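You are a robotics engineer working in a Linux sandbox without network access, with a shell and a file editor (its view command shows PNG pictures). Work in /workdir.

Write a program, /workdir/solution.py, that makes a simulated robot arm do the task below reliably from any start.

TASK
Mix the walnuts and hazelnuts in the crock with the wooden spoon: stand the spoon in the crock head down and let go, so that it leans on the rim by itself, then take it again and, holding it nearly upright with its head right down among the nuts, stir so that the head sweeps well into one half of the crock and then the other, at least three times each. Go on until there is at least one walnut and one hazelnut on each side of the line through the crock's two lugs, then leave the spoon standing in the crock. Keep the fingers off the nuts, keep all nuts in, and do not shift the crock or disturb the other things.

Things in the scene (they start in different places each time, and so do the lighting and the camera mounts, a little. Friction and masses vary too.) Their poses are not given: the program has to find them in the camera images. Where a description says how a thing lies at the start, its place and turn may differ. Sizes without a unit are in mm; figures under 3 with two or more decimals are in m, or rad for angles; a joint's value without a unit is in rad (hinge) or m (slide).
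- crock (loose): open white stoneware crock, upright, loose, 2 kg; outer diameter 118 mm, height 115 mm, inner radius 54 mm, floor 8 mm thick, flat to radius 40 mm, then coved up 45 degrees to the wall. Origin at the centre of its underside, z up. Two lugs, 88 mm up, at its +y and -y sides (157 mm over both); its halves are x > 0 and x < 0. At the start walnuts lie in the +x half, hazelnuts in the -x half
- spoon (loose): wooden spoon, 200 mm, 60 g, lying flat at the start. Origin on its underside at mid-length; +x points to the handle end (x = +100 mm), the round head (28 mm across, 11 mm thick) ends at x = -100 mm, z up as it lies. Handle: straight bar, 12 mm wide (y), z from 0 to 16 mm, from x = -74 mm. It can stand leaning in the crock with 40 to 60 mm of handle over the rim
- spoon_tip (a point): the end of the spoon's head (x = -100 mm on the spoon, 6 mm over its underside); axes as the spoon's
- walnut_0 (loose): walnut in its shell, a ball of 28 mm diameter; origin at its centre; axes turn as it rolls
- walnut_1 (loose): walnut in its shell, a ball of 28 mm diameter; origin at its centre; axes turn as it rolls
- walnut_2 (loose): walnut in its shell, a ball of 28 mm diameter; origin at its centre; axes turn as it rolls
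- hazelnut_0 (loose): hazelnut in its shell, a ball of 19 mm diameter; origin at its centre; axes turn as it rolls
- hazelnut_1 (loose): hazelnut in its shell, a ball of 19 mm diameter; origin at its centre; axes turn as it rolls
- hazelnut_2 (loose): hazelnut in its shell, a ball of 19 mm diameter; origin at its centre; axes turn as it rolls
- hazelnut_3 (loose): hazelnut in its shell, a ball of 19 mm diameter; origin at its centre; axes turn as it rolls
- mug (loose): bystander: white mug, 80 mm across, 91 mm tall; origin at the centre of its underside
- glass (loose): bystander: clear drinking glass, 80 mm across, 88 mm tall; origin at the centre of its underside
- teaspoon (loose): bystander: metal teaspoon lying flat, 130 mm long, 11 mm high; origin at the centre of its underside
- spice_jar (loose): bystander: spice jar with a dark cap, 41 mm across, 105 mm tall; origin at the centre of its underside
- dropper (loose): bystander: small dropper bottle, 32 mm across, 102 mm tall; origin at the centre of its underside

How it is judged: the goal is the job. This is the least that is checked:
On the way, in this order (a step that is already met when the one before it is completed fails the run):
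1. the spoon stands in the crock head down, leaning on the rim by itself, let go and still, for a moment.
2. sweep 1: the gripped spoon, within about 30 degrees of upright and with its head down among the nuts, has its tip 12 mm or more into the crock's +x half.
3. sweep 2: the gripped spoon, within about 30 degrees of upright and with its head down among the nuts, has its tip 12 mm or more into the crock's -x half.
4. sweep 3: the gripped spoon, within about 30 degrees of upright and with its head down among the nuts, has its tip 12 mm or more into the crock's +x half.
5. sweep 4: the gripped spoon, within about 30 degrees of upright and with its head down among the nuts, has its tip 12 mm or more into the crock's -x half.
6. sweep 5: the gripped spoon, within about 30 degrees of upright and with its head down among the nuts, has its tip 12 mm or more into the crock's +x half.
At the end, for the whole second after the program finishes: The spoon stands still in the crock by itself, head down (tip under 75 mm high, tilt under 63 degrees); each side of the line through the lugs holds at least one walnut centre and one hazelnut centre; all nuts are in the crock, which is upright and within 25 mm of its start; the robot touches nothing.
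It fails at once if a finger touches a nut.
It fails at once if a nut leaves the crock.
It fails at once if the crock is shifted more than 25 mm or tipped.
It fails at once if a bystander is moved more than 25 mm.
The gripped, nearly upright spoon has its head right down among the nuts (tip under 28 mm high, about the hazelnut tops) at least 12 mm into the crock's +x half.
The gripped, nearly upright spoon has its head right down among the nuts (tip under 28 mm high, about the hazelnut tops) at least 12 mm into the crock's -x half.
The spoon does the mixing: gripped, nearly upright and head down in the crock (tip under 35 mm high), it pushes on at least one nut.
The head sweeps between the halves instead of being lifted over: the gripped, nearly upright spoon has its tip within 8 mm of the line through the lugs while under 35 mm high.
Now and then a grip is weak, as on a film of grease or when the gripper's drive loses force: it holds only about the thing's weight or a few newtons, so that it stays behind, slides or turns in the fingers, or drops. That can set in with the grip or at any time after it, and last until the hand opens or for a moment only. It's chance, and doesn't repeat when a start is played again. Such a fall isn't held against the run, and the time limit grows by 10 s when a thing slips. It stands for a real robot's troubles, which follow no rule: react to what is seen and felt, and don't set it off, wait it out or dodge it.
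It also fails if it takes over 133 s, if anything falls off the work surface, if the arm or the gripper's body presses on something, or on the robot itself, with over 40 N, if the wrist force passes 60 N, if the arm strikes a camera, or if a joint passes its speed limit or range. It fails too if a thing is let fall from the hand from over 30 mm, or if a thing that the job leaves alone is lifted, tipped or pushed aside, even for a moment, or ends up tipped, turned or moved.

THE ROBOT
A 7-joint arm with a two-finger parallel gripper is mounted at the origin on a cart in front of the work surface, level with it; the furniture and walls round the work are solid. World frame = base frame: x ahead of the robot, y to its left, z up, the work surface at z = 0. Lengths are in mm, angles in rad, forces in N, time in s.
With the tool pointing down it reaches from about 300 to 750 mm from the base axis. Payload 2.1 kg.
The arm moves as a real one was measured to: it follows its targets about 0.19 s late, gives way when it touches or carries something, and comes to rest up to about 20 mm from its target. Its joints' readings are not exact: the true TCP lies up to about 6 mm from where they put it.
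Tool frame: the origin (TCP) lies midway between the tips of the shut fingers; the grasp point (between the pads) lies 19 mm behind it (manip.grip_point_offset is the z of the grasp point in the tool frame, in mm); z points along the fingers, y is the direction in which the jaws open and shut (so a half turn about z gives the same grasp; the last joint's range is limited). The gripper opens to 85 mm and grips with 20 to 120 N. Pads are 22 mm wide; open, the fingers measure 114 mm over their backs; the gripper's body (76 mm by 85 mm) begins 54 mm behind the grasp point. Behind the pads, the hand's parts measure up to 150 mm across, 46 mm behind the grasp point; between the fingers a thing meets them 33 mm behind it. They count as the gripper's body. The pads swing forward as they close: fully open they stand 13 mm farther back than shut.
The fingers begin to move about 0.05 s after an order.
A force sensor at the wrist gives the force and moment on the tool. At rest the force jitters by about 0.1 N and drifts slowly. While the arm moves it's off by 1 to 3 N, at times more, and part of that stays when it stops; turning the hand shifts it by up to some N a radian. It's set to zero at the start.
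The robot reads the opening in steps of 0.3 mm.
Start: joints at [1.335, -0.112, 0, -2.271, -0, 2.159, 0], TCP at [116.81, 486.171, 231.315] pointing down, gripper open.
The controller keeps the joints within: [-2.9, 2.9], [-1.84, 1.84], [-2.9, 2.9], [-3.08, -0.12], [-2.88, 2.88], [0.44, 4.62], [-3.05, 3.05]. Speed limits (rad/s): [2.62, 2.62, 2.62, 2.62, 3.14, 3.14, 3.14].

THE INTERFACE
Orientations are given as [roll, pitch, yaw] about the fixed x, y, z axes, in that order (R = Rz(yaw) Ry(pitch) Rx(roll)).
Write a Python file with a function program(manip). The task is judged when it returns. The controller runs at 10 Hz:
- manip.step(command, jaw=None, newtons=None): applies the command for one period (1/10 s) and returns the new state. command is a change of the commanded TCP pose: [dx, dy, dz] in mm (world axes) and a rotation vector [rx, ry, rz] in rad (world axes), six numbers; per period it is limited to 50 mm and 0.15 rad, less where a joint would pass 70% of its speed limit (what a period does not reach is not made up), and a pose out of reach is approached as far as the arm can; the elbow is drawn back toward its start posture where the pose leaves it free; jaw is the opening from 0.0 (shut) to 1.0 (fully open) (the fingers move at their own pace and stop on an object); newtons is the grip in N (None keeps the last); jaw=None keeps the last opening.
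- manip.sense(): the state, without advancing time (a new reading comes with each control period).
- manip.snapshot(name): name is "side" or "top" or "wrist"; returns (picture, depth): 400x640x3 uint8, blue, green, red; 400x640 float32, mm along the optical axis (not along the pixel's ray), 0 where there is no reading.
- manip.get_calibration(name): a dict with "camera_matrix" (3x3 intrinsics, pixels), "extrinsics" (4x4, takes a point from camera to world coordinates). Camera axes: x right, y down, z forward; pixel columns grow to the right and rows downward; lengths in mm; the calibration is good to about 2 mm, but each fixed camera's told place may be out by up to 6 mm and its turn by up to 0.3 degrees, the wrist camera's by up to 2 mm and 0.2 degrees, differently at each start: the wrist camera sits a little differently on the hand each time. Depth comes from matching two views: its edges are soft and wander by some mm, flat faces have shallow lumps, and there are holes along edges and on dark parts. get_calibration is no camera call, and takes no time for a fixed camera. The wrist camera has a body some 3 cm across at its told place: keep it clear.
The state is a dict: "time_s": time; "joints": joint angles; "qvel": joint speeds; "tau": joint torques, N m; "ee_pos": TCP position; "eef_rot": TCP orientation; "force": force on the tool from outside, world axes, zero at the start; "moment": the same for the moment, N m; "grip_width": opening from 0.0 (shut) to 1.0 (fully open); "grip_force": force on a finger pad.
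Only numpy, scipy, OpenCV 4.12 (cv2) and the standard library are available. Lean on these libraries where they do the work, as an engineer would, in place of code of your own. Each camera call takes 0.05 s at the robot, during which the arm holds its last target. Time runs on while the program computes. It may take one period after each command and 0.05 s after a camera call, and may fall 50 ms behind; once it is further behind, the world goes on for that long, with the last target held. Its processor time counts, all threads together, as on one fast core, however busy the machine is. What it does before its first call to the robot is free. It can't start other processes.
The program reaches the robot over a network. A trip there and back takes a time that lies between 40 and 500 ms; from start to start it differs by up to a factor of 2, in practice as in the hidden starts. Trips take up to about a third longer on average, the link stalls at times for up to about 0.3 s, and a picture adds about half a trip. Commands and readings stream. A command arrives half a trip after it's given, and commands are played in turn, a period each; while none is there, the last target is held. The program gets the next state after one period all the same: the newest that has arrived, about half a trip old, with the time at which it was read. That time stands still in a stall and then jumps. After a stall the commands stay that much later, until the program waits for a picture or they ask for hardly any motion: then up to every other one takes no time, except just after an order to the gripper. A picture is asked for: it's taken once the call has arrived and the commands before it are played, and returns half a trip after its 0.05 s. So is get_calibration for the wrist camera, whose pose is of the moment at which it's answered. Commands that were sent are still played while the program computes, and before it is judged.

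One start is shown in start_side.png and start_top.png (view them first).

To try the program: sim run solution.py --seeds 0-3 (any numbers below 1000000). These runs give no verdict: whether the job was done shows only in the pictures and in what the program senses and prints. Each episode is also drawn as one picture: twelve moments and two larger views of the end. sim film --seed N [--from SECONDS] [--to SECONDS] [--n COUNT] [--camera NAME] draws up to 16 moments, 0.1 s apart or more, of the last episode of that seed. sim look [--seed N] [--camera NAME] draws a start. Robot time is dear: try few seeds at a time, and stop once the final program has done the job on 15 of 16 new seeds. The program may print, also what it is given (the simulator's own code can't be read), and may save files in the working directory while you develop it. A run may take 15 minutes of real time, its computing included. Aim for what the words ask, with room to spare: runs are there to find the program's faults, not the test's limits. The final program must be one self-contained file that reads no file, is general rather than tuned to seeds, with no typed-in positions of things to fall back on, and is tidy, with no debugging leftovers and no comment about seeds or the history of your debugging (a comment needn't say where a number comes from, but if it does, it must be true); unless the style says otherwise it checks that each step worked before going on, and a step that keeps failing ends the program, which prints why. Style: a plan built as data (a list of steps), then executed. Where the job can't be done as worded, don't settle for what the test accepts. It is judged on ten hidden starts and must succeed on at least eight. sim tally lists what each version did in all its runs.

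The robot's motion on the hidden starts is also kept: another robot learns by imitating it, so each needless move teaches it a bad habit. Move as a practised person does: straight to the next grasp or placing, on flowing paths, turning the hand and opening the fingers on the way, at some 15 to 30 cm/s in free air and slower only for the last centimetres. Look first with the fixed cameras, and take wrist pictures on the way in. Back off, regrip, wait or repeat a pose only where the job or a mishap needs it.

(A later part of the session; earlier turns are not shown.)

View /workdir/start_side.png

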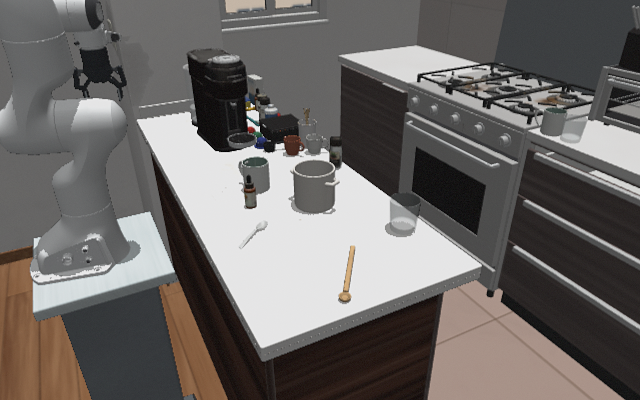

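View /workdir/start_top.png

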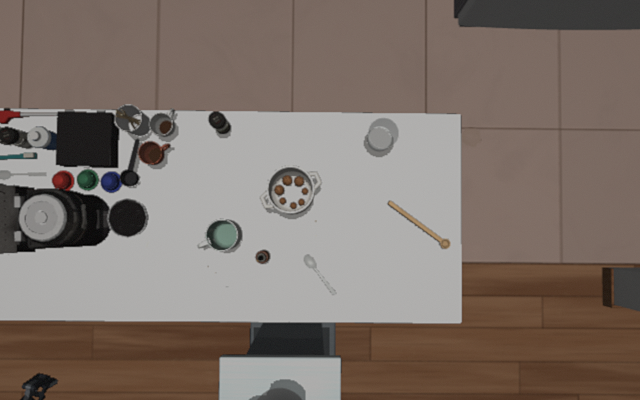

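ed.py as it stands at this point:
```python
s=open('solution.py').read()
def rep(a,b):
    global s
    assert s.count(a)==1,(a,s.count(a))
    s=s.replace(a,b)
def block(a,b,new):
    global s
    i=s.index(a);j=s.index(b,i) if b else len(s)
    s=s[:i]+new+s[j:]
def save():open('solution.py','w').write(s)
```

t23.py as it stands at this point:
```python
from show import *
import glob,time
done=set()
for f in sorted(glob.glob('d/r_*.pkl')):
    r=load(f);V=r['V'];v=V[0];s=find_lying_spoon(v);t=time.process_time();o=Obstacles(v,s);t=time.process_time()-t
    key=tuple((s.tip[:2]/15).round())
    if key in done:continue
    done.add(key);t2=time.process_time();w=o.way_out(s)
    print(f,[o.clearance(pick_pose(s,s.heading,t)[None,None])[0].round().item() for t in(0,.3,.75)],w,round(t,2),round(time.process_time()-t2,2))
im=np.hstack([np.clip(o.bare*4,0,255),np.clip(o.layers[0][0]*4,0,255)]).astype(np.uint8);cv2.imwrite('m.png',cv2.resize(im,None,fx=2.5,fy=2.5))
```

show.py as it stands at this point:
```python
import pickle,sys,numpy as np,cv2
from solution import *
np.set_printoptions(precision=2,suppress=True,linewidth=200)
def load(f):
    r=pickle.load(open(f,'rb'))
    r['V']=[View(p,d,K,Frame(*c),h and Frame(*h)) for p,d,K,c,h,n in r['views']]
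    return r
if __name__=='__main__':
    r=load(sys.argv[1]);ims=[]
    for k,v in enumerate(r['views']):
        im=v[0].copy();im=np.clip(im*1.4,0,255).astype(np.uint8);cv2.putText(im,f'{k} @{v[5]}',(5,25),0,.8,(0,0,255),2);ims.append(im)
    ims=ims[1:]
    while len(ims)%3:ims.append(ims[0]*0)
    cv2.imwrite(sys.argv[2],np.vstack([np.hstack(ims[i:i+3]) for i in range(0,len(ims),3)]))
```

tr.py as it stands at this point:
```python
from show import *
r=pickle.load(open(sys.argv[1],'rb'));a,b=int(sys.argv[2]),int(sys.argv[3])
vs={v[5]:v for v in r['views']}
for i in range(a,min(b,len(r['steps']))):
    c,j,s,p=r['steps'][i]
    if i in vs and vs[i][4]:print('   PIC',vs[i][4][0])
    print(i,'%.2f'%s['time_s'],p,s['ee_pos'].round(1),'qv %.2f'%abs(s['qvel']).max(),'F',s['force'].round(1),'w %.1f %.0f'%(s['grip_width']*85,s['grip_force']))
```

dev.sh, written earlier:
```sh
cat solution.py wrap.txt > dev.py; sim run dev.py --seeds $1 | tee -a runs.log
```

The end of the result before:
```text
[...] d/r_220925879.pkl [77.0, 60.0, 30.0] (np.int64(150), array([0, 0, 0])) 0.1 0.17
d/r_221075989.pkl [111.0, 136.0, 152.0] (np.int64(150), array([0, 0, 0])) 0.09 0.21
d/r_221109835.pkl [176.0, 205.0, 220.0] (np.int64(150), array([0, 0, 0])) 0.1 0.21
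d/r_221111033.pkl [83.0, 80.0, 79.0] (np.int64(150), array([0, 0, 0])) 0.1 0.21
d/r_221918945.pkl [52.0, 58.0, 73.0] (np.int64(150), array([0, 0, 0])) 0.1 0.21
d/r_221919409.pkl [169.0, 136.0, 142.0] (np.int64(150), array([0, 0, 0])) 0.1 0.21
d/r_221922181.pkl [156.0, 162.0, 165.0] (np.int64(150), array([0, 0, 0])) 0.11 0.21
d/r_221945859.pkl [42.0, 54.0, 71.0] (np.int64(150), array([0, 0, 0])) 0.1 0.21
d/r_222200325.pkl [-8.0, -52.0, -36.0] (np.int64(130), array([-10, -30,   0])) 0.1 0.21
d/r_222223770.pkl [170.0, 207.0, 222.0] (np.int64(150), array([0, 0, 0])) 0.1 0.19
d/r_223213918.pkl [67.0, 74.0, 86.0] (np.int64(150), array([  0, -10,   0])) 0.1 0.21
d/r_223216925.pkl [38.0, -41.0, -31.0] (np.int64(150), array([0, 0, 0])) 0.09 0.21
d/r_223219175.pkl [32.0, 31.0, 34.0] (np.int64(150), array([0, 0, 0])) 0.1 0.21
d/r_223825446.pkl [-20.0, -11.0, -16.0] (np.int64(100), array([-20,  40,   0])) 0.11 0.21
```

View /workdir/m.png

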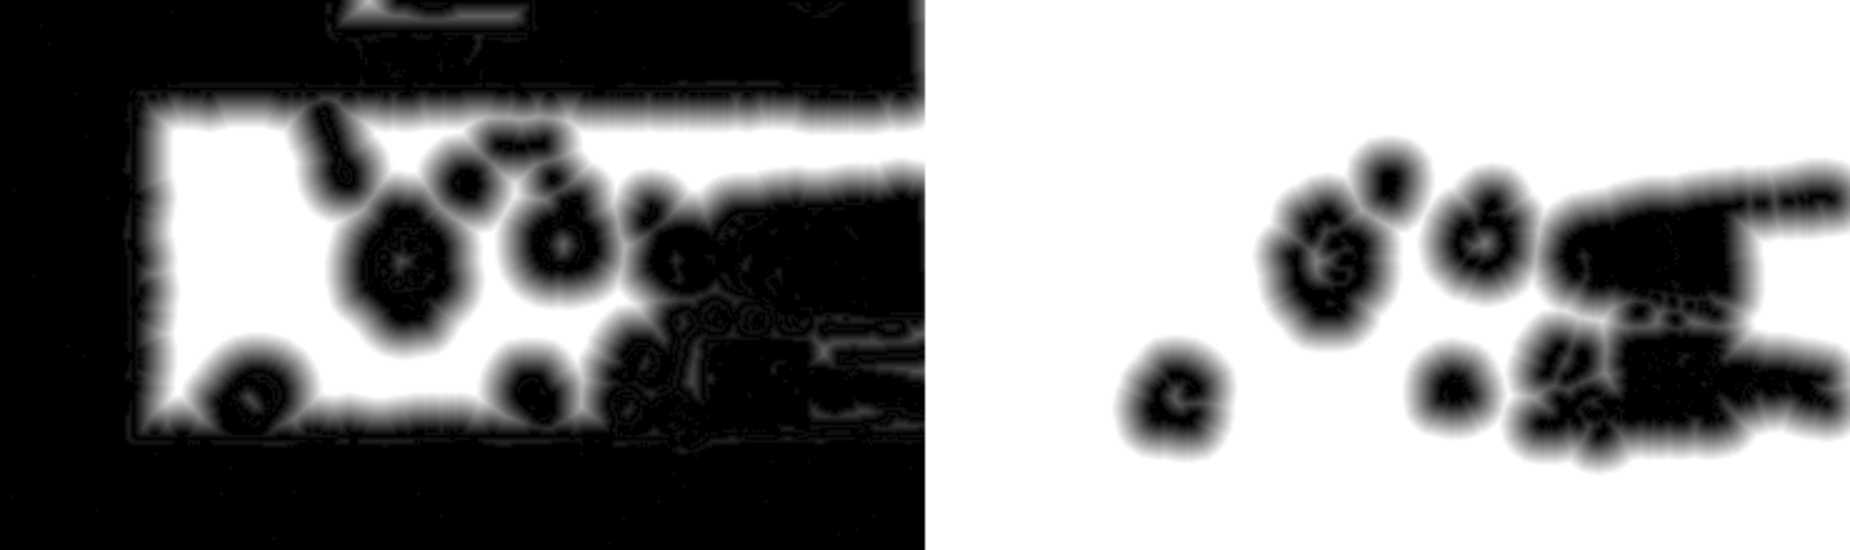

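```bash
cd /workdir && cat > edit15.py <<'E'
from ed import *
block("        others = spoon.distance(view.points)","        edges = cv2.Canny",'''        raised = view.valid & (height > 30) & (view.points[..., 0] > 290)
        raised &= cv2.blur(raised.astype(np.float32), (3, 3)) > 0.3       # no lone specks
        points = view.points[raised]
        points = points[spoon.distance(points) > HEAD_RADIUS + 14]
        self.layers = [(Grid.distance(points), CROCK_HEIGHT), (Grid.distance(points[points[:, 2] > 150]), 380)]
''')
save()
E
python edit15.py; python t23.py; bash dev.sh 405; f=$(ls -t d/r_*|head -1); python show.py $f m0.png; sim film --seed 405 --from 5 --to 18 --n 16 --camera side
```

```text
d/r_220597286.pkl [205.0, 251.0, 302.0] (np.int64(150), array([0, 0, 0])) 0.09 0.19
d/r_220602379.pkl [49.0, 30.0, -5.0] (np.int64(150), array([0, 0, 0])) 0.08 0.21
d/r_220925879.pkl [77.0, 58.0, 34.0] (np.int64(150), array([0, 0, 0])) 0.08 0.19
d/r_221075989.pkl [108.0, 138.0, 152.0] (np.int64(150), array([0, 0, 0])) 0.08 0.19
d/r_221109835.pkl [262.0, 305.0, 318.0] (np.int64(150), array([0, 0, 0])) 0.08 0.19
d/r_221111033.pkl [81.0, 78.0, 81.0] (np.int64(150), array([0, 0, 0])) 0.08 0.19
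d/r_221918945.pkl [58.0, 64.0, 78.0] (np.int64(150), array([0, 0, 0])) 0.08 0.19
d/r_221919409.pkl [264.0, 273.0, 189.0] (np.int64(150), array([0, 0, 0])) 0.07 0.2
d/r_221922181.pkl [271.0, 262.0, 253.0] (np.int64(150), array([0, 0, 0])) 0.08 0.19
d/r_221945859.pkl [46.0, 58.0, 71.0] (np.int64(150), array([0, 0, 0])) 0.08 0.19
d/r_222200325.pkl [47.0, 17.0, -37.0] (np.int64(150), array([0, 0, 0])) 0.08 0.21
d/r_222223770.pkl [189.0, 205.0, 222.0] (np.int64(150), array([0, 0, 0])) 0.08 0.19
d/r_223213918.pkl [69.0, 77.0, 89.0] (np.int64(150), array([  0, -10,   0])) 0.08 0.19
d/r_223216925.pkl [134.0, 134.0, 73.0] (np.int64(150), array([0, 0, 0])) 0.07 0.2
d/r_223219175.pkl [34.0, 36.0, 39.0] (np.int64(150), array([0, 0, 0])) 0.08 0.19
d/r_223825446.pkl [-20.0, -18.0, -16.0] (np.int64(100), array([-40,  30,   0])) 0.1 0.2
seed 405: ran (44.38 s, 0.82 s of it while the program computed)
  peaks (forces smoothed over 0.04 s; joint_speed as a share of its limit): {'wrist_N': 7.12, 'joint_speed': 0.54}
  printed:
    [  0.4 s] survey
    [  0.4 s] pick
    [  0.4 s] make room
    [ 10.4 s] pick
    [ 15.4 s] carry
    [ 18.9 s] stand
    [ 23.6 s] retake
    [ 25.8 s] stir
    [ 34.5 s] 7 sweeps so far, nuts mixed by 0 mm
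    [ 34.5 s] mix
    [ 37.0 s] 7 sweeps so far, nuts mixed by 6 mm
    [ 37.0 s] leave
    [ 40.9 s] looking under the handle
    [ 42.3 s] the spoon stands in the crock; both sides have both kinds of nut 10 mm or more from the line; the crock is within 4 mm of where it was
    [ 42.3 s] done
    REC d/r_224069466.pkl
seed 405 drawn, picture: /workdir/pics/film_57_405.png
1 run
picture: /workdir/pics/part_9_405.png
```

View /workdir/pics/part_9_405.png

```bash
cd /workdir; python tr.py d/r_224069466.pkl 50 145 | cut -c1-150
```

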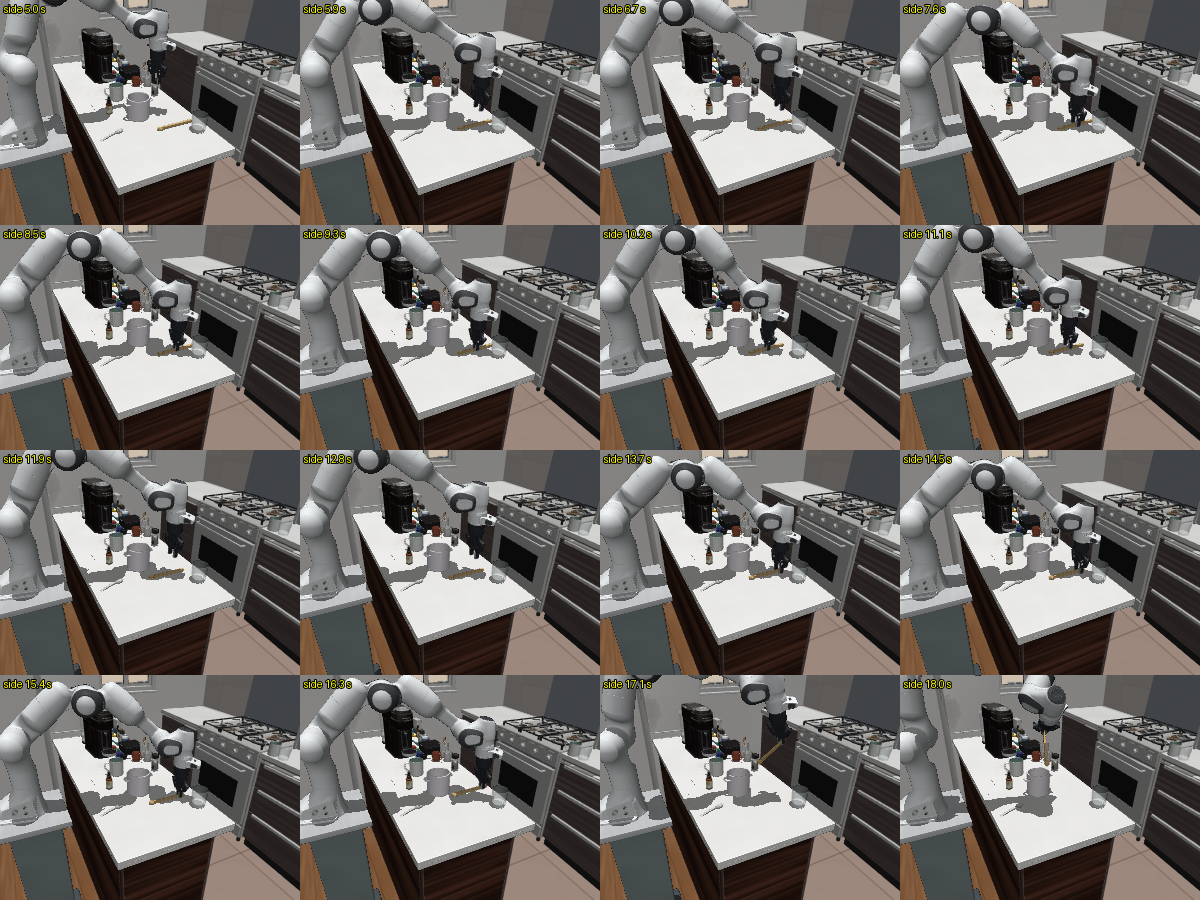

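```text
50 7.16 [ 658.57 -207.06   12.74    3.12    0.  ] [ 660.7 -212.6   72. ] qv 0.41 F [ 0.9 -0.5  0.3] w 40.1 0
51 7.26 [ 658.5  -207.01    9.12    3.12    0.  ] [ 657.6 -210.8   50.8] qv 0.39 F [ 0.2  0.8 -0.4] w 40.1 0
52 7.37 [ 658.49 -206.99    6.7     3.12    0.  ] [ 654.8 -209.    30.3] qv 0.27 F [ 0.5  0.4 -1.1] w 40.1 0
53 7.46 [ 658.48 -206.99    5.49    3.12    0.  ] [ 653.6 -208.3   18.7] qv 0.16 F [ 0.8  0.6 -1.3] w 40.1 0
54 7.57 [ 658.48 -206.99    5.49    3.12    0.  ] [ 653.5 -208.2   11.6] qv 0.09 F [ 0.7 -0.1 -1. ] w 40.1 0
55 7.66 [ 658.48 -206.99    5.49    3.12    0.  ] [ 653.9 -208.6    9.1] qv 0.08 F [ 0.8 -0.3 -0.7] w 40.1 0
56 7.76 [ 658.48 -206.99    5.49    3.12    0.  ] [ 654.5 -208.9    8. ] qv 0.07 F [ 0.8 -0.3 -0.1] w 40.1 0
57 7.87 [ 658.48 -206.99    5.49    3.12    0.  ] [ 655.  -209.2    7.4] qv 0.07 F [ 0.5 -0.1 -0.3] w 40.1 0
58 7.96 [ 658.48 -206.99    5.49    3.12    0.  ] [ 655.1 -209.4    7. ] qv 0.06 F [ 0.9 -0.5 -0.2] w 40.1 0
59 8.07 [ 658.48 -206.99    5.49    3.12    0.  ] [ 655.2 -209.4    6.7] qv 0.06 F [ 0.7 -0.2 -0.2] w 40.1 0
60 8.17 [ 658.48 -206.99    5.49    3.12    0.  ] [ 655.3 -209.4    6.4] qv 0.05 F [ 0.8  0.1 -0.3] w 40.1 0
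61 8.27 [ 658.48 -206.99    5.49    3.12    0.  ] [ 655.3 -209.4    6.2] qv 0.05 F [ 0.8 -0.2 -0.3] w 37.5 0
62 8.37 [ 658.48 -206.99    5.49    3.12    0.  ] [ 655.3 -209.4    6. ] qv 0.05 F [ 0.8  0.1 -0.3] w 22.9 0
63 8.46 [ 658.48 -206.99    5.49    3.12    0.  ] [ 655.4 -209.5    6. ] qv 0.06 F [-0.6  0.6 -0.7] w 10.0 65
64 8.57 [ 658.48 -206.99    5.49    3.12    0.  ] [ 655.7 -209.7    6.1] qv 0.05 F [ 0.6 -0.2 -0.1] w 9.5 82
65 8.67 [ 658.48 -206.99    5.49    3.12    0.  ] [ 655.7 -209.7    6.1] qv 0.04 F [-0.7  0.4  4. ] w 9.5 83
66 8.77 [ 657.31 -206.11   11.85    3.12    0.  ] [ 655.7 -209.7    5.9] qv 0.04 F [ 0.6 -0.2  0.4] w 11.3 20
67 8.87 [ 649.42 -200.19   18.89    3.12    0.  ] [ 655.7 -209.7    5.7] qv 0.04 F [ 0.6 -0.2  1.5] w 11.6 17
68 8.96 [ 638.17 -191.75   20.49    3.12    0.  ] [ 655.7 -209.7    5.6] qv 0.04 F [0.6 0.1 1.5] w 11.6 17
69 9.06 [ 628.18 -184.27   19.1     3.12    0.  ] [ 655.8 -209.7    5.5] qv 0.04 F [ 0.6 -0.   1.3] w 11.6 17
70 9.16 [ 622.55 -180.04   15.96    3.12    0.  ] [ 655.8 -209.7    5.6] qv 0.03 F [ 0.8 -0.2 -0.6] w 11.6 17
71 9.27 [ 619.83 -178.     12.27    3.12    0.  ] [ 656.2 -209.4    7. ] qv 0.08 F [ 1.1 -0.4 -1.6] w 11.6 17
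72 9.37 [ 618.81 -177.23    8.99    3.12    0.  ] [ 655.3 -207.1   11.2] qv 0.27 F [ 1.5 -0.5 -0.9] w 11.6 17
73 9.47 [ 618.52 -177.02    6.67    3.12    0.  ] [ 650.4 -201.8   15. ] qv 0.44 F [ 1.  -0.7 -0.7] w 11.6 17
74 9.56 [ 618.48 -176.99    5.49    3.12    0.  ] [ 643.2 -195.7   16.3] qv 0.46 F [ 0.5 -0.4 -0.4] w 11.6 17
75 9.65 [ 618.48 -176.99    5.49    3.12    0.  ] [ 636.  -190.2   15.4] qv 0.37 F [ 0.8  0.  -0.4] w 11.6 17
76 9.76 [ 618.48 -176.99    5.49    3.12    0.  ] [ 628.8 -185.7   12. ] qv 0.24 F [ 0.7  0.2 -0.7] w 11.6 17
77 9.87 [ 618.48 -176.99    5.49    3.12    0.  ] [ 622.9 -183.2    6.4] qv 0.16 F [ 0.5  0.4 -1.3] w 11.6 17
78 9.97 [ 618.48 -176.99    5.49    3.12    0.  ] [ 620.9 -182.6    4.3] qv 0.03 F [ 0.6 -0.5  0.4] w 11.6 17
79 10.07 [ 618.48 -176.99    5.49    3.12    0.  ] [ 620.5 -182.4    4. ] qv 0.02 F [ 0.8 -0.2  3.3] w 11.6 16
80 10.17 [ 618.48 -176.99    5.49    3.12    0.  ] [ 620.5 -182.4    4. ] qv 0.02 F [ 0.9 -0.2  2.7] w 11.6 16
81 10.27 [ 618.48 -176.99    5.49    3.12    0.  ] [ 620.6 -182.4    4. ] qv 0.02 F [ 0.8 -0.4  2.7] w 11.6 15
82 10.37 [ 618.48 -176.99    5.49    3.12    0.  ] [ 620.6 -182.3    4. ] qv 0.01 F [1.  1.  1.8] w 12.9 1
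83 10.46 [ 618.51 -176.99   11.2     3.12    0.  ] [ 620.8 -179.9    3.6] qv 0.05 F [1.1 1.5 2.1] w 26.1 1
84 10.56 [ 618.7  -177.03   22.62    3.12    0.  ] [ 620.  -178.2    2.6] qv 0.03 F [ 1.   0.2 -0.1] w 39.6 0
85 10.67 [ 619.42 -177.19   39.73    3.12    0.  ] [ 619.7 -178.2    2.3] qv 0.01 F [0.5 1.1 1.9] w 40.1 1
86 10.77 [ 621.55 -177.65   62.46    3.12    0.  ] [ 619.7 -178.2    2.3] qv 0.01 F [0.4 1.1 1.8] w 40.1 1
87 10.87 [ 626.04 -178.61   84.81    3.12    0.  ] [ 619.8 -178.5    2.6] qv 0.03 F [ 0.8 -0.2 -0.8] w 40.1 0
88 10.97 [ 632.85 -180.08  100.38    3.12    0.  ] [ 620.9 -180.     5.5] qv 0.08 F [ 0.1 -0.  -1.4] w 40.1 0
89 11.07 [ 641.19 -181.87  107.73    3.12    0.  ] [ 623.6 -181.7   14.3] qv 0.20 F [ 0.6 -0.3 -0.9] w 40.1 0
90 11.17 [ 646.64 -183.04  108.81    3.12    0.  ] [ 625.6 -182.6   29.7] qv 0.33 F [ 0.2 -0.1 -1.3] w 40.1 0
91 11.27 [ 646.64 -183.04  108.81    3.12    0.  ] [ 628.6 -183.1   52.1] qv 0.44 F [-0.1 -0.4 -1. ] w 40.1 0
92 11.37 [ 646.64 -183.04  108.81    3.12    0.  ] [ 633.2 -183.8   78.2] qv 0.48 F [-0. -0. -0.] w 40.1 0
93 11.46 [ 646.64 -183.04  108.81    3.12    0.  ] [ 637.6 -184.3   99. ] qv 0.42 F [ 0.9 -0.1  1.2] w 40.1 0
94 11.57 [ 646.64 -183.04  108.81    3.12    0.  ] [ 642.  -184.9  112.8] qv 0.24 F [ 1.7 -0.7  1.4] w 40.1 0
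   PIC [ 643.67 -185.51  107.48]
95 12.20 [ 650.28 -183.17  103.61    3.12    0.  ] [ 644.  -185.6  107.8] qv 0.01 F [ 0.6 -0.1 -0.1] w 40.1 0
96 12.31 [ 657.32 -183.41   93.03    3.12    0.  ] [ 644.3 -185.7  108.1] qv 0.00 F [ 0.7  0.1 -0.4] w 40.1 0
97 12.41 [ 667.09 -183.75   76.67    3.12    0.  ] [ 644.4 -185.7  108.2] qv 0.00 F [ 0.7 -0.3 -0.2] w 40.1 0
98 12.50 [ 678.02 -184.13   54.32    3.12    0.  ] [ 644.4 -185.7  108.2] qv 0.00 F [ 0.5 -0.4 -0.3] w 40.1 0
99 12.61 [ 684.07 -184.34   37.65    3.12    0.  ] [ 644.8 -185.5  108. ] qv 0.05 F [ 0.5 -0.1 -0.1] w 40.1 0
100 12.70 [ 686.89 -184.43   26.8     3.12    0.  ] [ 647.  -185.2  106.4] qv 0.14 F [ 0.1 -0.1  0.2] w 40.1 0
101 12.81 [ 688.2  -184.48   19.8     3.12    0.  ] [ 651.8 -184.5  100.3] qv 0.30 F [ 0.9 -0.2  0.2] w 40.1 0
102 12.91 [ 688.84 -184.5    15.03    3.12    0.  ] [ 658.1 -183.7   88.3] qv 0.47 F [ 0.8 -0.2 -0.1] w 40.1 0
103 13.01 [ 689.26 -184.52   10.51    3.12    0.  ] [ 666.  -183.4   70.2] qv 0.56 F [ 1.  -0.2  0.4] w 40.1 0
104 13.11 [ 689.43 -184.52    7.11    3.12    0.  ] [ 672.6 -183.5   49.7] qv 0.51 F [ 2.  -0.1 -0.1] w 40.1 0
105 13.21 [ 689.49 -184.52    4.84    3.12    0.  ] [ 677.  -184.    32.2] qv 0.38 F [ 1.5  0.1 -1.8] w 40.1 0
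106 13.31 [ 689.5  -184.52    3.71    3.12    0.  ] [ 680.1 -184.6   20.6] qv 0.23 F [ 0.9 -0.  -1.1] w 40.1 0
107 13.40 [ 689.5  -184.52    3.71    3.12    0.  ] [ 682.2 -185.2   15. ] qv 0.14 F [ 1.  -0.2 -0.9] w 40.1 0
108 13.51 [ 689.5  -184.52    3.71    3.12    0.  ] [ 684.1 -185.6   11.9] qv 0.07 F [ 0.7 -0.2 -0.6] w 40.1 0
109 13.61 [ 689.5  -184.52    3.71    3.12    0.  ] [ 685.2 -185.7   10.3] qv 0.05 F [ 0.9 -0.2 -0.3] w 40.1 0
110 13.71 [ 689.5  -184.52    3.71    3.12    0.  ] [ 685.8 -185.8    8.9] qv 0.03 F [ 1.  -0.4 -0.6] w 40.1 0
111 13.81 [ 689.5  -184.52    3.71    3.12    0.  ] [ 686.  -185.7    7.7] qv 0.02 F [ 0.8  0.2 -0.4] w 40.1 0
112 13.89 [ 689.5  -184.52    3.71    3.12    0.  ] [ 686.1 -185.7    7.2] qv 0.01 F [ 0.5 -0.1 -0.4] w 40.1 0
113 14.01 [ 689.5  -184.52    3.71    3.12    0.  ] [ 686.4 -185.7    7.1] qv 0.00 F [ 0.9 -0.2  0.1] w 40.1 0
114 14.11 [ 689.5  -184.52    3.71    3.12    0.  ] [ 686.6 -185.7    7.3] qv 0.01 F [ 0.7  0.  -0. ] w 40.1 0
115 14.21 [ 689.5  -184.52    3.71    3.12    0.  ] [ 686.7 -185.7    7.4] qv 0.00 F [ 0.7 -0.  -0.1] w 40.1 0
116 14.31 [ 689.5  -184.52    3.71    3.12    0.  ] [ 686.7 -185.7    7.4] qv 0.01 F [0.5 0.  0. ] w 40.1 0
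117 14.41 [ 689.5  -184.52    3.71    3.12    0.  ] [ 686.7 -185.6    7.4] qv 0.00 F [ 0.4  0.  -0. ] w 40.1 0
118 14.51 [ 689.5  -184.52    3.71    3.12    0.  ] [ 687.  -185.6    7.4] qv 0.03 F [0.6 0.1 0.1] w 40.1 0
119 14.61 [ 689.5  -184.52    3.71    3.12    0.  ] [ 687.7 -185.4    6.9] qv 0.04 F [ 0.9 -0.2 -0.2] w 40.1 0
120 14.71 [ 689.5  -184.52    3.71    3.12    0.  ] [ 688.4 -185.3    6.1] qv 0.03 F [ 1.  -0.2 -0.4] w 40.1 0
121 14.81 [ 689.5  -184.52    3.71    3.12    0.  ] [ 688.8 -185.2    5.3] qv 0.03 F [ 0.7 -0.2 -0.2] w 40.1 0
122 14.91 [ 689.5  -184.52    3.71    3.12    0.  ] [ 689.1 -185.1    4.7] qv 0.02 F [ 0.9 -0.3  0.1] w 40.1 0
123 15.01 [ 689.5  -184.52    3.71    3.12    0.  ] [ 689.3 -185.     4.3] qv 0.01 F [ 0.8  0.2 -0.2] w 40.1 0
124 15.10 [ 689.5  -184.52    3.71    3.12    0.  ] [ 689.4 -185.     4.2] qv 0.01 F [ 1.   0.  -0.1] w 39.6 0
125 15.21 [ 689.5  -184.52    3.71    3.12    0.  ] [ 689.6 -185.     4.3] qv 0.05 F [-0.1 -2.5  3. ] w 24.3 2
126 15.31 [ 689.5  -184.52    3.71    3.12    0.  ] [ 690.2 -185.8    4.9] qv 0.04 F [ 0.5 -0.6  1.1] w 10.0 67
127 15.41 [ 689.5  -184.52    3.71    3.12    0.  ] [ 690.9 -185.8    5.3] qv 0.01 F [ 1.  -0.  -0.5] w 9.8 81
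128 15.51 [ 689.48 -184.5    10.58    3.12   -0.  ] [ 690.8 -185.7    5. ] qv 0.00 F [ 0.7 -0.3  0.1] w 9.8 82
129 15.61 [ 689.42 -184.42   24.32    3.12   -0.  ] [ 690.8 -185.7    5. ] qv 0.00 F [ 0.6 -0.3  0.6] w 9.8 82
130 15.71 [ 689.22 -184.15   44.93    3.12   -0.01] [ 690.8 -185.7    5. ] qv 0.00 F [ 0.7 -0.3  0.6] w 9.8 82
131 15.81 [ 688.72 -183.49   72.4     3.14   -0.02] [ 690.8 -185.7    5. ] qv 0.00 F [ 0.5 -0.4  0.8] w 9.8 82
132 15.91 [ 687.97 -182.49   99.86    3.15   -0.04] [ 691.  -185.7    5.1] qv 0.00 F [ 0.5 -0.3 -0.6] w 9.8 82
133 16.01 [ 686.97 -181.15  127.29    3.18   -0.06] [ 692.2 -185.8    6.6] qv 0.04 F [ 1.2 -0.  -1.9] w 9.8 82
134 16.10 [ 685.71 -179.48  154.69    3.21   -0.09] [ 694.7 -185.9   12.7] qv 0.15 F [ 0.7 -0.  -2.2] w 9.8 82
135 16.21 [ 684.19 -177.46  182.06    3.25   -0.13] [ 698.2 -186.1   29.5] qv 0.32 F [ 0.4 -0.1 -1.7] w 9.8 82
136 16.31 [ 682.43 -175.11  209.39    3.29   -0.17] [ 702.7 -186.1   54.6] qv 0.44 F [ 1.1  0.1 -1.1] w 9.8 81
137 16.41 [ 680.09 -172.    236.58    3.34   -0.22] [ 706.7 -186.2   85.4] qv 0.54 F [ 1.7 -0.3 -0.8] w 9.8 81
138 16.51 [ 675.78 -166.26  263.08    3.41   -0.27] [ 708.5 -186.   117. ] qv 0.58 F [ 1.8 -0.1 -0.8] w 9.8 81
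139 16.60 [ 668.32 -156.34  287.38    3.5    -0.34] [ 708.8 -185.5  144.9] qv 0.59 F [ 1.6 -0.  -1.6] w 9.8 81
140 16.71 [ 658.58 -143.37  305.14    3.6    -0.41] [ 707.6 -183.8  176. ] qv 0.59 F [ 0.8  0.4 -1.5] w 9.8 81
141 16.81 [ 647.83 -129.07  315.95    3.7    -0.48] [ 705.1 -180.8  203.9] qv 0.66 F [ 0.9 -0.1 -1.2] w 9.8 81
142 16.91 [ 636.   -113.32  321.92    3.8    -0.54] [ 701.9 -176.7  231.4] qv 0.88 F [ 0.8 -0.3 -0.8] w 9.8 81
143 17.01 [622.96 -95.97 323.81   3.91  -0.6 ] [ 698.1 -170.3  258.4] qv 1.20 F [1.5 0.  0.3] w 9.8 81
144 17.11 [609.4  -77.92 322.71   4.01  -0.66] [ 691.9 -160.6  283.2] qv 1.50 F [ 0.4 -0.5  0.3] w 9.8 81
```

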